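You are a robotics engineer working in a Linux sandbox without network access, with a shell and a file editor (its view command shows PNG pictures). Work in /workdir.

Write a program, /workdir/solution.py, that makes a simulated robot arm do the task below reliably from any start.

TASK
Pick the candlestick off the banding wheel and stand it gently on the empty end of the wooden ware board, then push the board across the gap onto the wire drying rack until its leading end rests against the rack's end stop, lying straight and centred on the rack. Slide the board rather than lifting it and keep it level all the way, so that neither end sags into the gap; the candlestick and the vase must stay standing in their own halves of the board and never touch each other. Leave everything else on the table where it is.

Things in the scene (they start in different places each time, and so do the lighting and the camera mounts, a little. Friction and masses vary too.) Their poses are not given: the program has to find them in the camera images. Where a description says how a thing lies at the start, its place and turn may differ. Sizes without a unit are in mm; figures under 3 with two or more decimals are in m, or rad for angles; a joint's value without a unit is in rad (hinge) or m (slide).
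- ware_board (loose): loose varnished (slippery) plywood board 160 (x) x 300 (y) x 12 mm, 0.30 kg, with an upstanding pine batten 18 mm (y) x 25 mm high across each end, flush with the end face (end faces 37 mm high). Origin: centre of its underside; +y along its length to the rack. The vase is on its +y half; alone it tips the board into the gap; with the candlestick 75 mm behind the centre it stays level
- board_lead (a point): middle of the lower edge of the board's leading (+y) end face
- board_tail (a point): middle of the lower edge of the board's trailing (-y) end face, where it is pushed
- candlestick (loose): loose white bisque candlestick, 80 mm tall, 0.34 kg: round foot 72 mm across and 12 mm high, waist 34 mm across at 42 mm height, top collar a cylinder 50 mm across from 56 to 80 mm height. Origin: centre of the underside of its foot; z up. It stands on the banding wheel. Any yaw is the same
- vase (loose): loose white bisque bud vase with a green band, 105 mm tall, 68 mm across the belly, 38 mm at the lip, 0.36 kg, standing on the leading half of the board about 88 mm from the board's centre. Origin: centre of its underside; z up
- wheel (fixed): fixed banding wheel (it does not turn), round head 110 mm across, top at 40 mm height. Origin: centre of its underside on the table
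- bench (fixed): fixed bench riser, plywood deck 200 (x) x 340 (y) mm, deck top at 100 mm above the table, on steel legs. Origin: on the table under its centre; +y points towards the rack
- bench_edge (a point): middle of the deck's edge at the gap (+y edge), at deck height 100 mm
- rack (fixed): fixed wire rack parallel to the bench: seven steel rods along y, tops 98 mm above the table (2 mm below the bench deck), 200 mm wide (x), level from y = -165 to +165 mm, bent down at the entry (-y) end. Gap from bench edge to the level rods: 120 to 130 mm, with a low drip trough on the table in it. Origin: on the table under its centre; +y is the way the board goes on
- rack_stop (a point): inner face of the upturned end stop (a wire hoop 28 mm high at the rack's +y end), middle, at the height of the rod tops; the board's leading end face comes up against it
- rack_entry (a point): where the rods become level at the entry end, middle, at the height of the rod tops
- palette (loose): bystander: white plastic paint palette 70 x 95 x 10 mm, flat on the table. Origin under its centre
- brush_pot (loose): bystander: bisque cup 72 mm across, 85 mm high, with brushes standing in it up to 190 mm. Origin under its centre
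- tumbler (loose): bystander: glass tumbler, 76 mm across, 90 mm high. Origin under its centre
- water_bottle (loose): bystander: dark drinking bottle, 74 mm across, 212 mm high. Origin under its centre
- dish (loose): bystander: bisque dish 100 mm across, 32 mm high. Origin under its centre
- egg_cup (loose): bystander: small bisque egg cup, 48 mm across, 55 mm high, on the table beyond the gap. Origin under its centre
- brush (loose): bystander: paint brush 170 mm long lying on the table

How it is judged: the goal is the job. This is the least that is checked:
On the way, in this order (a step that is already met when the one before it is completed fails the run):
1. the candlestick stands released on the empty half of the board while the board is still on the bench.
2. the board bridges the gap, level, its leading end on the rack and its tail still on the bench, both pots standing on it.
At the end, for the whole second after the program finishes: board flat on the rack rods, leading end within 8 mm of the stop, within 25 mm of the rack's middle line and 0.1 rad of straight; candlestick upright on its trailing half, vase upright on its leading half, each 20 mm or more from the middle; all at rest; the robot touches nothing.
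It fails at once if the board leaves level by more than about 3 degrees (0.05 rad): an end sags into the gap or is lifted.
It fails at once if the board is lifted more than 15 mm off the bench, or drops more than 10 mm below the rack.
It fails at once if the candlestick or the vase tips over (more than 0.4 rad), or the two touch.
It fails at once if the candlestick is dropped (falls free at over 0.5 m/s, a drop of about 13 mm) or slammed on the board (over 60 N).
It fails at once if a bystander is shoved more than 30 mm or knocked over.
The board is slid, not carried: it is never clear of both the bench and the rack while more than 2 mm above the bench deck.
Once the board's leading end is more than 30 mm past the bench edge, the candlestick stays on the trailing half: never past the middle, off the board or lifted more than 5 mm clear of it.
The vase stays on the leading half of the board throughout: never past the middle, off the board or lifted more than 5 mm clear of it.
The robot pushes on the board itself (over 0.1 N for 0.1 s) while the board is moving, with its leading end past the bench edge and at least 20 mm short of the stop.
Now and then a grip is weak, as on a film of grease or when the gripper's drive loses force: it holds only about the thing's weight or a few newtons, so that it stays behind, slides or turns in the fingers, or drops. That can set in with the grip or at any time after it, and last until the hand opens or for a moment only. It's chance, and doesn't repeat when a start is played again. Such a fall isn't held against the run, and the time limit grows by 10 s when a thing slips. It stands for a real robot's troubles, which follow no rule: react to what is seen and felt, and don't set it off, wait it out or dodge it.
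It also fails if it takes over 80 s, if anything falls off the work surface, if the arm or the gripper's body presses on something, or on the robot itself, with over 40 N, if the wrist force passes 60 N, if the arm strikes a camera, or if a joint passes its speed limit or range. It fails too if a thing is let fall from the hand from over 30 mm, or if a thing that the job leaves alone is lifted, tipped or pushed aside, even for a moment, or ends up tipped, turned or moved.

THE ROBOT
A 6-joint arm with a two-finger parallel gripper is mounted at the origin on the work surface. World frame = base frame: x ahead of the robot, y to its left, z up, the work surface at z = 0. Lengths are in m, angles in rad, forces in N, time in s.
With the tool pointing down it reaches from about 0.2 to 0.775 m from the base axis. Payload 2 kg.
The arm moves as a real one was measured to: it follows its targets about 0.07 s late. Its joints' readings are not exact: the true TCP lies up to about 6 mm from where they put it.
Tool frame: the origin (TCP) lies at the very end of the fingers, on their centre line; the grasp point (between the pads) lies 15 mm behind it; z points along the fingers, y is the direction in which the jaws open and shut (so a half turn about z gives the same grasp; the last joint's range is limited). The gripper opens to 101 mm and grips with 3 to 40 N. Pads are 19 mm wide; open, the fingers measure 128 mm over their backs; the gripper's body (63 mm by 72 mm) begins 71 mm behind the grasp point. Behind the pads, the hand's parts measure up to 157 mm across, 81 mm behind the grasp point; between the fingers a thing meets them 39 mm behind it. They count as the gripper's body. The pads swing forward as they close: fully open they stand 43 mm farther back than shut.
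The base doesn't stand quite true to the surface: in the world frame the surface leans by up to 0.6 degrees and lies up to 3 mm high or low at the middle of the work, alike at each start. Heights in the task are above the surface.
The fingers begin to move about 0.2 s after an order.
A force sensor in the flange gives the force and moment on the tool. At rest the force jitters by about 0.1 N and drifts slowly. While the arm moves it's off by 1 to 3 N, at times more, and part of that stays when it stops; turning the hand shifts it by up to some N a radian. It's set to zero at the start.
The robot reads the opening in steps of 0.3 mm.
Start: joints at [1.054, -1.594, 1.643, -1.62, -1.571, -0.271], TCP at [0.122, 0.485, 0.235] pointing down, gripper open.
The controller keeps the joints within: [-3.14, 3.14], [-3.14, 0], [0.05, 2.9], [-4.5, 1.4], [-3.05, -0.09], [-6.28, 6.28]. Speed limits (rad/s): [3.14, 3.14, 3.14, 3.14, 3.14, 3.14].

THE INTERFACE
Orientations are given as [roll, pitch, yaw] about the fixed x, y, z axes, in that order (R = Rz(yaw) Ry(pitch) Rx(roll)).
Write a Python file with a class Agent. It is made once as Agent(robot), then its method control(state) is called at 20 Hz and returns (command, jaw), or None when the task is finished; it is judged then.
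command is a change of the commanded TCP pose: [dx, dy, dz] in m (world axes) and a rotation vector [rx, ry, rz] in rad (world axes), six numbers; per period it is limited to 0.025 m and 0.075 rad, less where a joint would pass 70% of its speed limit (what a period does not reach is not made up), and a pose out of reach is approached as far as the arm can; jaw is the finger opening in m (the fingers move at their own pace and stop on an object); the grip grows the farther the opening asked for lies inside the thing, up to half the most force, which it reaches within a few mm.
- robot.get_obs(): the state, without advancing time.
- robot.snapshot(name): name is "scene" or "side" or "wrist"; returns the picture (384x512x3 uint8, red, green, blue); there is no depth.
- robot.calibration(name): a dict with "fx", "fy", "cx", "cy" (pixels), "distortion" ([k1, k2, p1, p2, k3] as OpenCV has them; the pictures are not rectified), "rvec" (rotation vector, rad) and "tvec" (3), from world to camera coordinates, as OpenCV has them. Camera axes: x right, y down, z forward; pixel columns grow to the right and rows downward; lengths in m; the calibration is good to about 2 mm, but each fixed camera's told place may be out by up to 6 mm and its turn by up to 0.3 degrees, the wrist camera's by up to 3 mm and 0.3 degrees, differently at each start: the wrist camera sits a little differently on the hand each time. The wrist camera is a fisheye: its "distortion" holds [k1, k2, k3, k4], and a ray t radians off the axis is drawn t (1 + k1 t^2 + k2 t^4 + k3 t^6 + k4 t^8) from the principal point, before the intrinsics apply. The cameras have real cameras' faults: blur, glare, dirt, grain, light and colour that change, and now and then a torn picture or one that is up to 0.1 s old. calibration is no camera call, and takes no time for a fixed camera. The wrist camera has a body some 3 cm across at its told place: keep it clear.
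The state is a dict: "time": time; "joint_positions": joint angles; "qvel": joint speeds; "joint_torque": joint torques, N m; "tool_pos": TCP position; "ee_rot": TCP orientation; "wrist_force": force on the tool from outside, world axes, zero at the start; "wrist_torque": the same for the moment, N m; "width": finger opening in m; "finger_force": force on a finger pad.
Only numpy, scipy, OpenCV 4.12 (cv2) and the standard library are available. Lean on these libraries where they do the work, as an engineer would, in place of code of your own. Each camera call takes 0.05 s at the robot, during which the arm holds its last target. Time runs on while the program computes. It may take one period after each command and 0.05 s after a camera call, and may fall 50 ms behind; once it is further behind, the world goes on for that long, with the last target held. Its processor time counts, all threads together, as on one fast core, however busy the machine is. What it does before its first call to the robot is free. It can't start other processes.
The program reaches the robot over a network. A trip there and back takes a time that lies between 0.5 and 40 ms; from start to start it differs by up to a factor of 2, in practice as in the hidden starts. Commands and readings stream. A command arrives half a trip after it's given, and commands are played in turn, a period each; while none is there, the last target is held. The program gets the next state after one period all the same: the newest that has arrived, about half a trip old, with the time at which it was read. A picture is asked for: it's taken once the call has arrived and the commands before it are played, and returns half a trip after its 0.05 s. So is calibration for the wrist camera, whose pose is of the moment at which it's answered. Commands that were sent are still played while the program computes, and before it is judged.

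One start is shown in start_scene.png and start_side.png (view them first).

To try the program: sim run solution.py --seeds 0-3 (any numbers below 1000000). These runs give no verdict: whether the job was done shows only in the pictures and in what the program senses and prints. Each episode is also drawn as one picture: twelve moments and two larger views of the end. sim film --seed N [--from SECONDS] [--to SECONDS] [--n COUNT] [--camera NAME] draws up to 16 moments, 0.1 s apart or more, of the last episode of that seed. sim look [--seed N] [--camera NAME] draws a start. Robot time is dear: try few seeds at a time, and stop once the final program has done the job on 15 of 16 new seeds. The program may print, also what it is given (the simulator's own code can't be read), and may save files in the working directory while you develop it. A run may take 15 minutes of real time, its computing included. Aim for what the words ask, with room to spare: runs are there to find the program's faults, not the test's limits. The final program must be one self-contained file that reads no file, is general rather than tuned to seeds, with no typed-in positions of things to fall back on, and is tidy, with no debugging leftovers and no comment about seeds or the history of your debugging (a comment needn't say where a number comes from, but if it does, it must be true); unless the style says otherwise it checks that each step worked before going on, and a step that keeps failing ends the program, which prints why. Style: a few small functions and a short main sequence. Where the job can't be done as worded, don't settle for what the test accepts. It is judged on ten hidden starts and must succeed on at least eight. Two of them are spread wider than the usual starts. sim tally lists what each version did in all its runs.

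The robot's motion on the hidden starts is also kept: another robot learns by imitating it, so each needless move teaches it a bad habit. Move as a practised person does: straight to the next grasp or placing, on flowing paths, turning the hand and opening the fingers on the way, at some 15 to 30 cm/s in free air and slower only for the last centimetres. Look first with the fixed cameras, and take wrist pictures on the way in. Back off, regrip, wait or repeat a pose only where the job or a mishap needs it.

View /workdir/start_scene.png

View /workdir/start_side.png

```bash
cd /workdir; ls -la; sim --help; sim run --help; sim look --help; sim film --help; nproc; python -V
```

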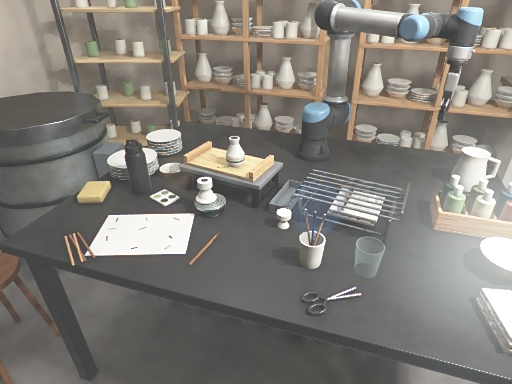

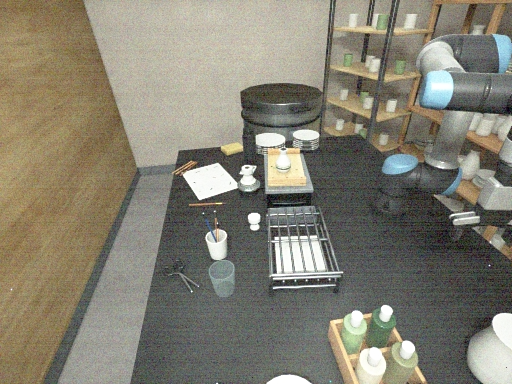

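```text
total 688
drwxr-xr-x  3 agent agent   4096 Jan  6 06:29 .
drwxr-xr-x 23 root  root    4096 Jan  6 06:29 ..
drwxr-xr-x  2 agent agent   4096 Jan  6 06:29 pics
-rw-r--r--  1 agent agent 271384 Jan  1  1970 start_scene.png
-rw-r--r--  1 agent agent 415263 Jan  1  1970 start_side.png
usage: sim [-h] {run,look,film,tally} ...

positional arguments:
  {run,look,film,tally}

options:
  -h, --help            show this help message and exit
usage: sim run [-h] [--seeds SEEDS] [--film] program

positional arguments:
  program

options:
  -h, --help     show this help message and exit
  --seeds SEEDS
  --film
usage: sim look [-h] [--seed SEED] [--camera CAMERA]

options:
  -h, --help       show this help message and exit
  --seed SEED
  --camera CAMERA
usage: sim film [-h] [--seed SEED] [--from START] [--to STOP] [--n N]
                [--camera CAMERA]

options:
  -h, --help       show this help message and exit
  --seed SEED
  --from START
  --to STOP
  --n N
  --camera CAMERA
4
Python 3.13.15
```

```bash
cd /workdir; for s in 0 1 2; do sim look --seed $s; done; sim look --seed 0 --camera wrist;  ls -la pics; python -c "import matplotlib, PIL"; sim tally
```

```text
picture: /workdir/pics/look_1.png
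picture: /workdir/pics/look_2.png
picture: /workdir/pics/look_3.png
picture: /workdir/pics/look_4.png
total 1256
drwxr-xr-x 2 agent agent   4096 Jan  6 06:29 .
drwxr-xr-x 3 agent agent   4096 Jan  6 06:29 ..
-rw-r--r-- 1 agent agent 430954 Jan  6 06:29 look_1.png
-rw-r--r-- 1 agent agent 290264 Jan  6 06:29 look_2.png
-rw-r--r-- 1 agent agent 286058 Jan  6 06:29 look_3.png
-rw-r--r-- 1 agent agent 262591 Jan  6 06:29 look_4.png
no runs yet
Traceback (most recent call last):
  File "<string>", line 1, in <module>
    import matplotlib, PIL
ModuleNotFoundError: No module named 'matplotlib'
```

View /workdir/pics/look_1.png

View /workdir/pics/look_2.png

View /workdir/pics/look_4.png

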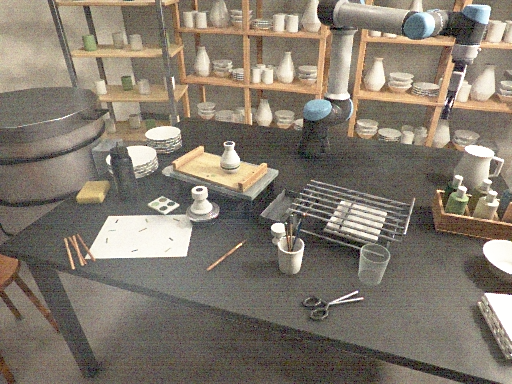

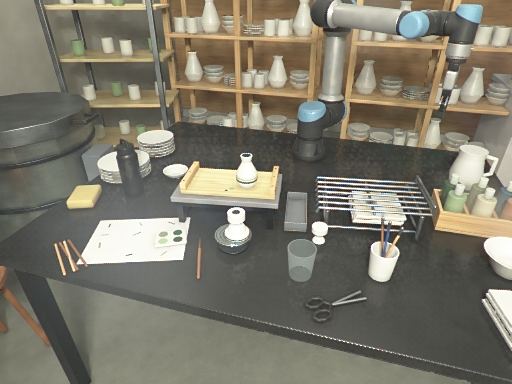

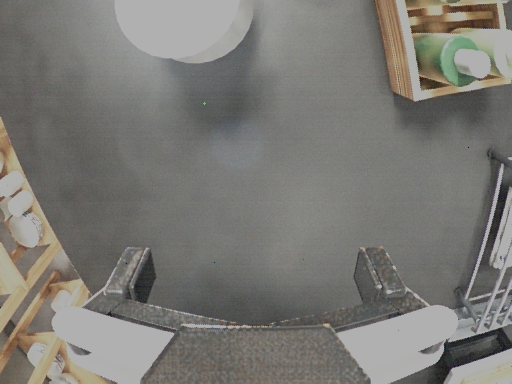

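```bash
cd /workdir; mkdir -p dev data; cat > dev/probe.py <<'E'
import numpy as np, pickle, time, os, glob
class Agent:
    def __init__(s, robot):
        s.r=robot
    def control(s, st):
        r=s.r; d={'st':st}
        for n in ('scene','side','wrist'):
            d[n]=[r.snapshot(n) for _ in range(3 if n!='wrist' else 1)]
            d[n+'_cal']=r.calibration(n)
        k=len(glob.glob('/workdir/data/p*.pkl'))
        pickle.dump(d,open('/workdir/data/p%02d_%d.pkl'%(k,os.getpid()),'wb'))
        print(k,st, {n:d[n+'_cal'] for n in ('scene','side','wrist')}, r.get_obs()['time'])
        return None
E
time sim run dev/probe.py --seeds 0-1; ls data pics
```

```text
seed 0: ran (1.82 s)
  peaks (forces smoothed over 0.04 s; joint_speed as a share of its limit): {'wrist_N': 0.02, 'joint_speed': 0.0}
  printed:
    0 {'time': 0.0, 'joint_positions': array([ 1.053696, -1.5939  ,  1.643424, -1.6203  , -1.5708  , -0.27132 ]), 'qvel': array([ 9.54301718e-04, -5.64240230e-04, -2.18747266e-03, -4.92924528e-04,
           -1.93863361e-03,  1.20838201e-05]), 'joint_torque': array([ 1.15729310e-01, -2.16432564e+01, -2.25158146e+01, -2.40318682e+00,
           -6.50861815e-04,  1.71690804e-03]), 'tool_pos': array([0.12165197, 0.48495977, 0.23498207]), 'ee_rot': array([-3.14159074e+00,  2.05676309e-05,  1.32501600e+00]), 'wrist_force': array([0., 0., 0.]), 'wrist_torque': array([-6.89360063e-05, -9.69951632e-04,  5.86733829e-04]), 'finger_force': 0.0, 'width': 0.100804} {'scene': {'fx': 345.12, 'fy': 344.74666666666667, 'cx': 263.21733333333333, 'cy': 191.98, 'distortion': array([-5.457e-02,  6.415e-02,  2.800e-04, -1.000e-05, -2.073e-02]), 'rvec': array([ 1.37719017,  1.89060294, -1.02608729]), 'tvec': array([ 0.22677771, -0.17981286,  1.60355271])}, 'side': {'fx': 277.776, 'fy': 277.776, 'cx': 269.6546666666666, 'cy': 194.47066666666666, 'distortion': array([0., 0., 0., 0., 0.]), 'rvec': array([ 0.18577152,  2.69092747, -1.44296041]), 'tvec': array([0.53851684, 0.08660103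, 1.18548237])}, 'wrist': {'fx': 335.44000000000005, 'fy': 335.20000000000005, 'cx': 255.5, 'cy': 191.5, 'distortion': array([-0.012,  0.   ,  0.   ,  0.   ]), 'rvec': array([-2.68180868,  0.33279262,  0.07418659]), 'tvec': array([-5.41711719e-04,  3.66919056e-01,  6.25425072e-01])}} 0.5083
seed 1: ran (1.77 s)
  peaks (forces smoothed over 0.04 s; joint_speed as a share of its limit): {'wrist_N': 0.02, 'joint_speed': 0.0}
  printed:
    1 {'time': 0.0, 'joint_positions': array([ 1.053696, -1.5939  ,  1.6434  , -1.620312, -1.5708  , -0.271296]), 'qvel': array([-0.00046404,  0.00043559, -0.00188497,  0.00027533,  0.00200816,
            0.0018017 ]), 'joint_torque': array([ 1.16664137e-01, -2.16489093e+01, -2.25136810e+01, -2.40254662e+00,
            4.11280629e-03,  4.00697745e-03]), 'tool_pos': array([0.12165814, 0.48497061, 0.23499507]), 'ee_rot': array([ 3.14158491e+00, -1.41156018e-05,  1.32499200e+00]), 'wrist_force': array([0., 0., 0.]), 'wrist_torque': array([0.01124229, 0.00749443, 0.00423622]), 'finger_force': 0.0, 'width': 0.100804} {'scene': {'fx': 345.12, 'fy': 344.74666666666667, 'cx': 263.21733333333333, 'cy': 191.98, 'distortion': array([-5.457e-02,  6.415e-02,  2.800e-04, -1.000e-05, -2.073e-02]), 'rvec': array([ 1.38924939,  1.85041148, -1.0266883 ]), 'tvec': array([ 0.2054318 , -0.18357104,  1.5894849 ])}, 'side': {'fx': 277.776, 'fy': 277.776, 'cx': 269.6546666666666, 'cy': 194.47066666666666, 'distortion': array([0., 0., 0., 0., 0.]), 'rvec': array([ 0.25145738,  2.70764807, -1.44251668]), 'tvec': array([0.53518426, 0.0565194 , 1.20750718])}, 'wrist': {'fx': 335.44000000000005, 'fy': 335.20000000000005, 'cx': 255.5, 'cy': 191.5, 'distortion': array([-0.012,  0.   ,  0.   ,  0.   ]), 'rvec': array([-2.68180883,  0.33279298,  0.07418666]), 'tvec': array([-5.42355890e-04,  3.66918735e-01,  6.25426498e-01])}} 0.4583
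2 run
data:
p00_1109.pkl
p01_1110.pkl

pics:
look_1.png
look_2.png
look_3.png
look_4.png

real	0m6.220s
user	0m0.031s
sys	0m0.008s
```

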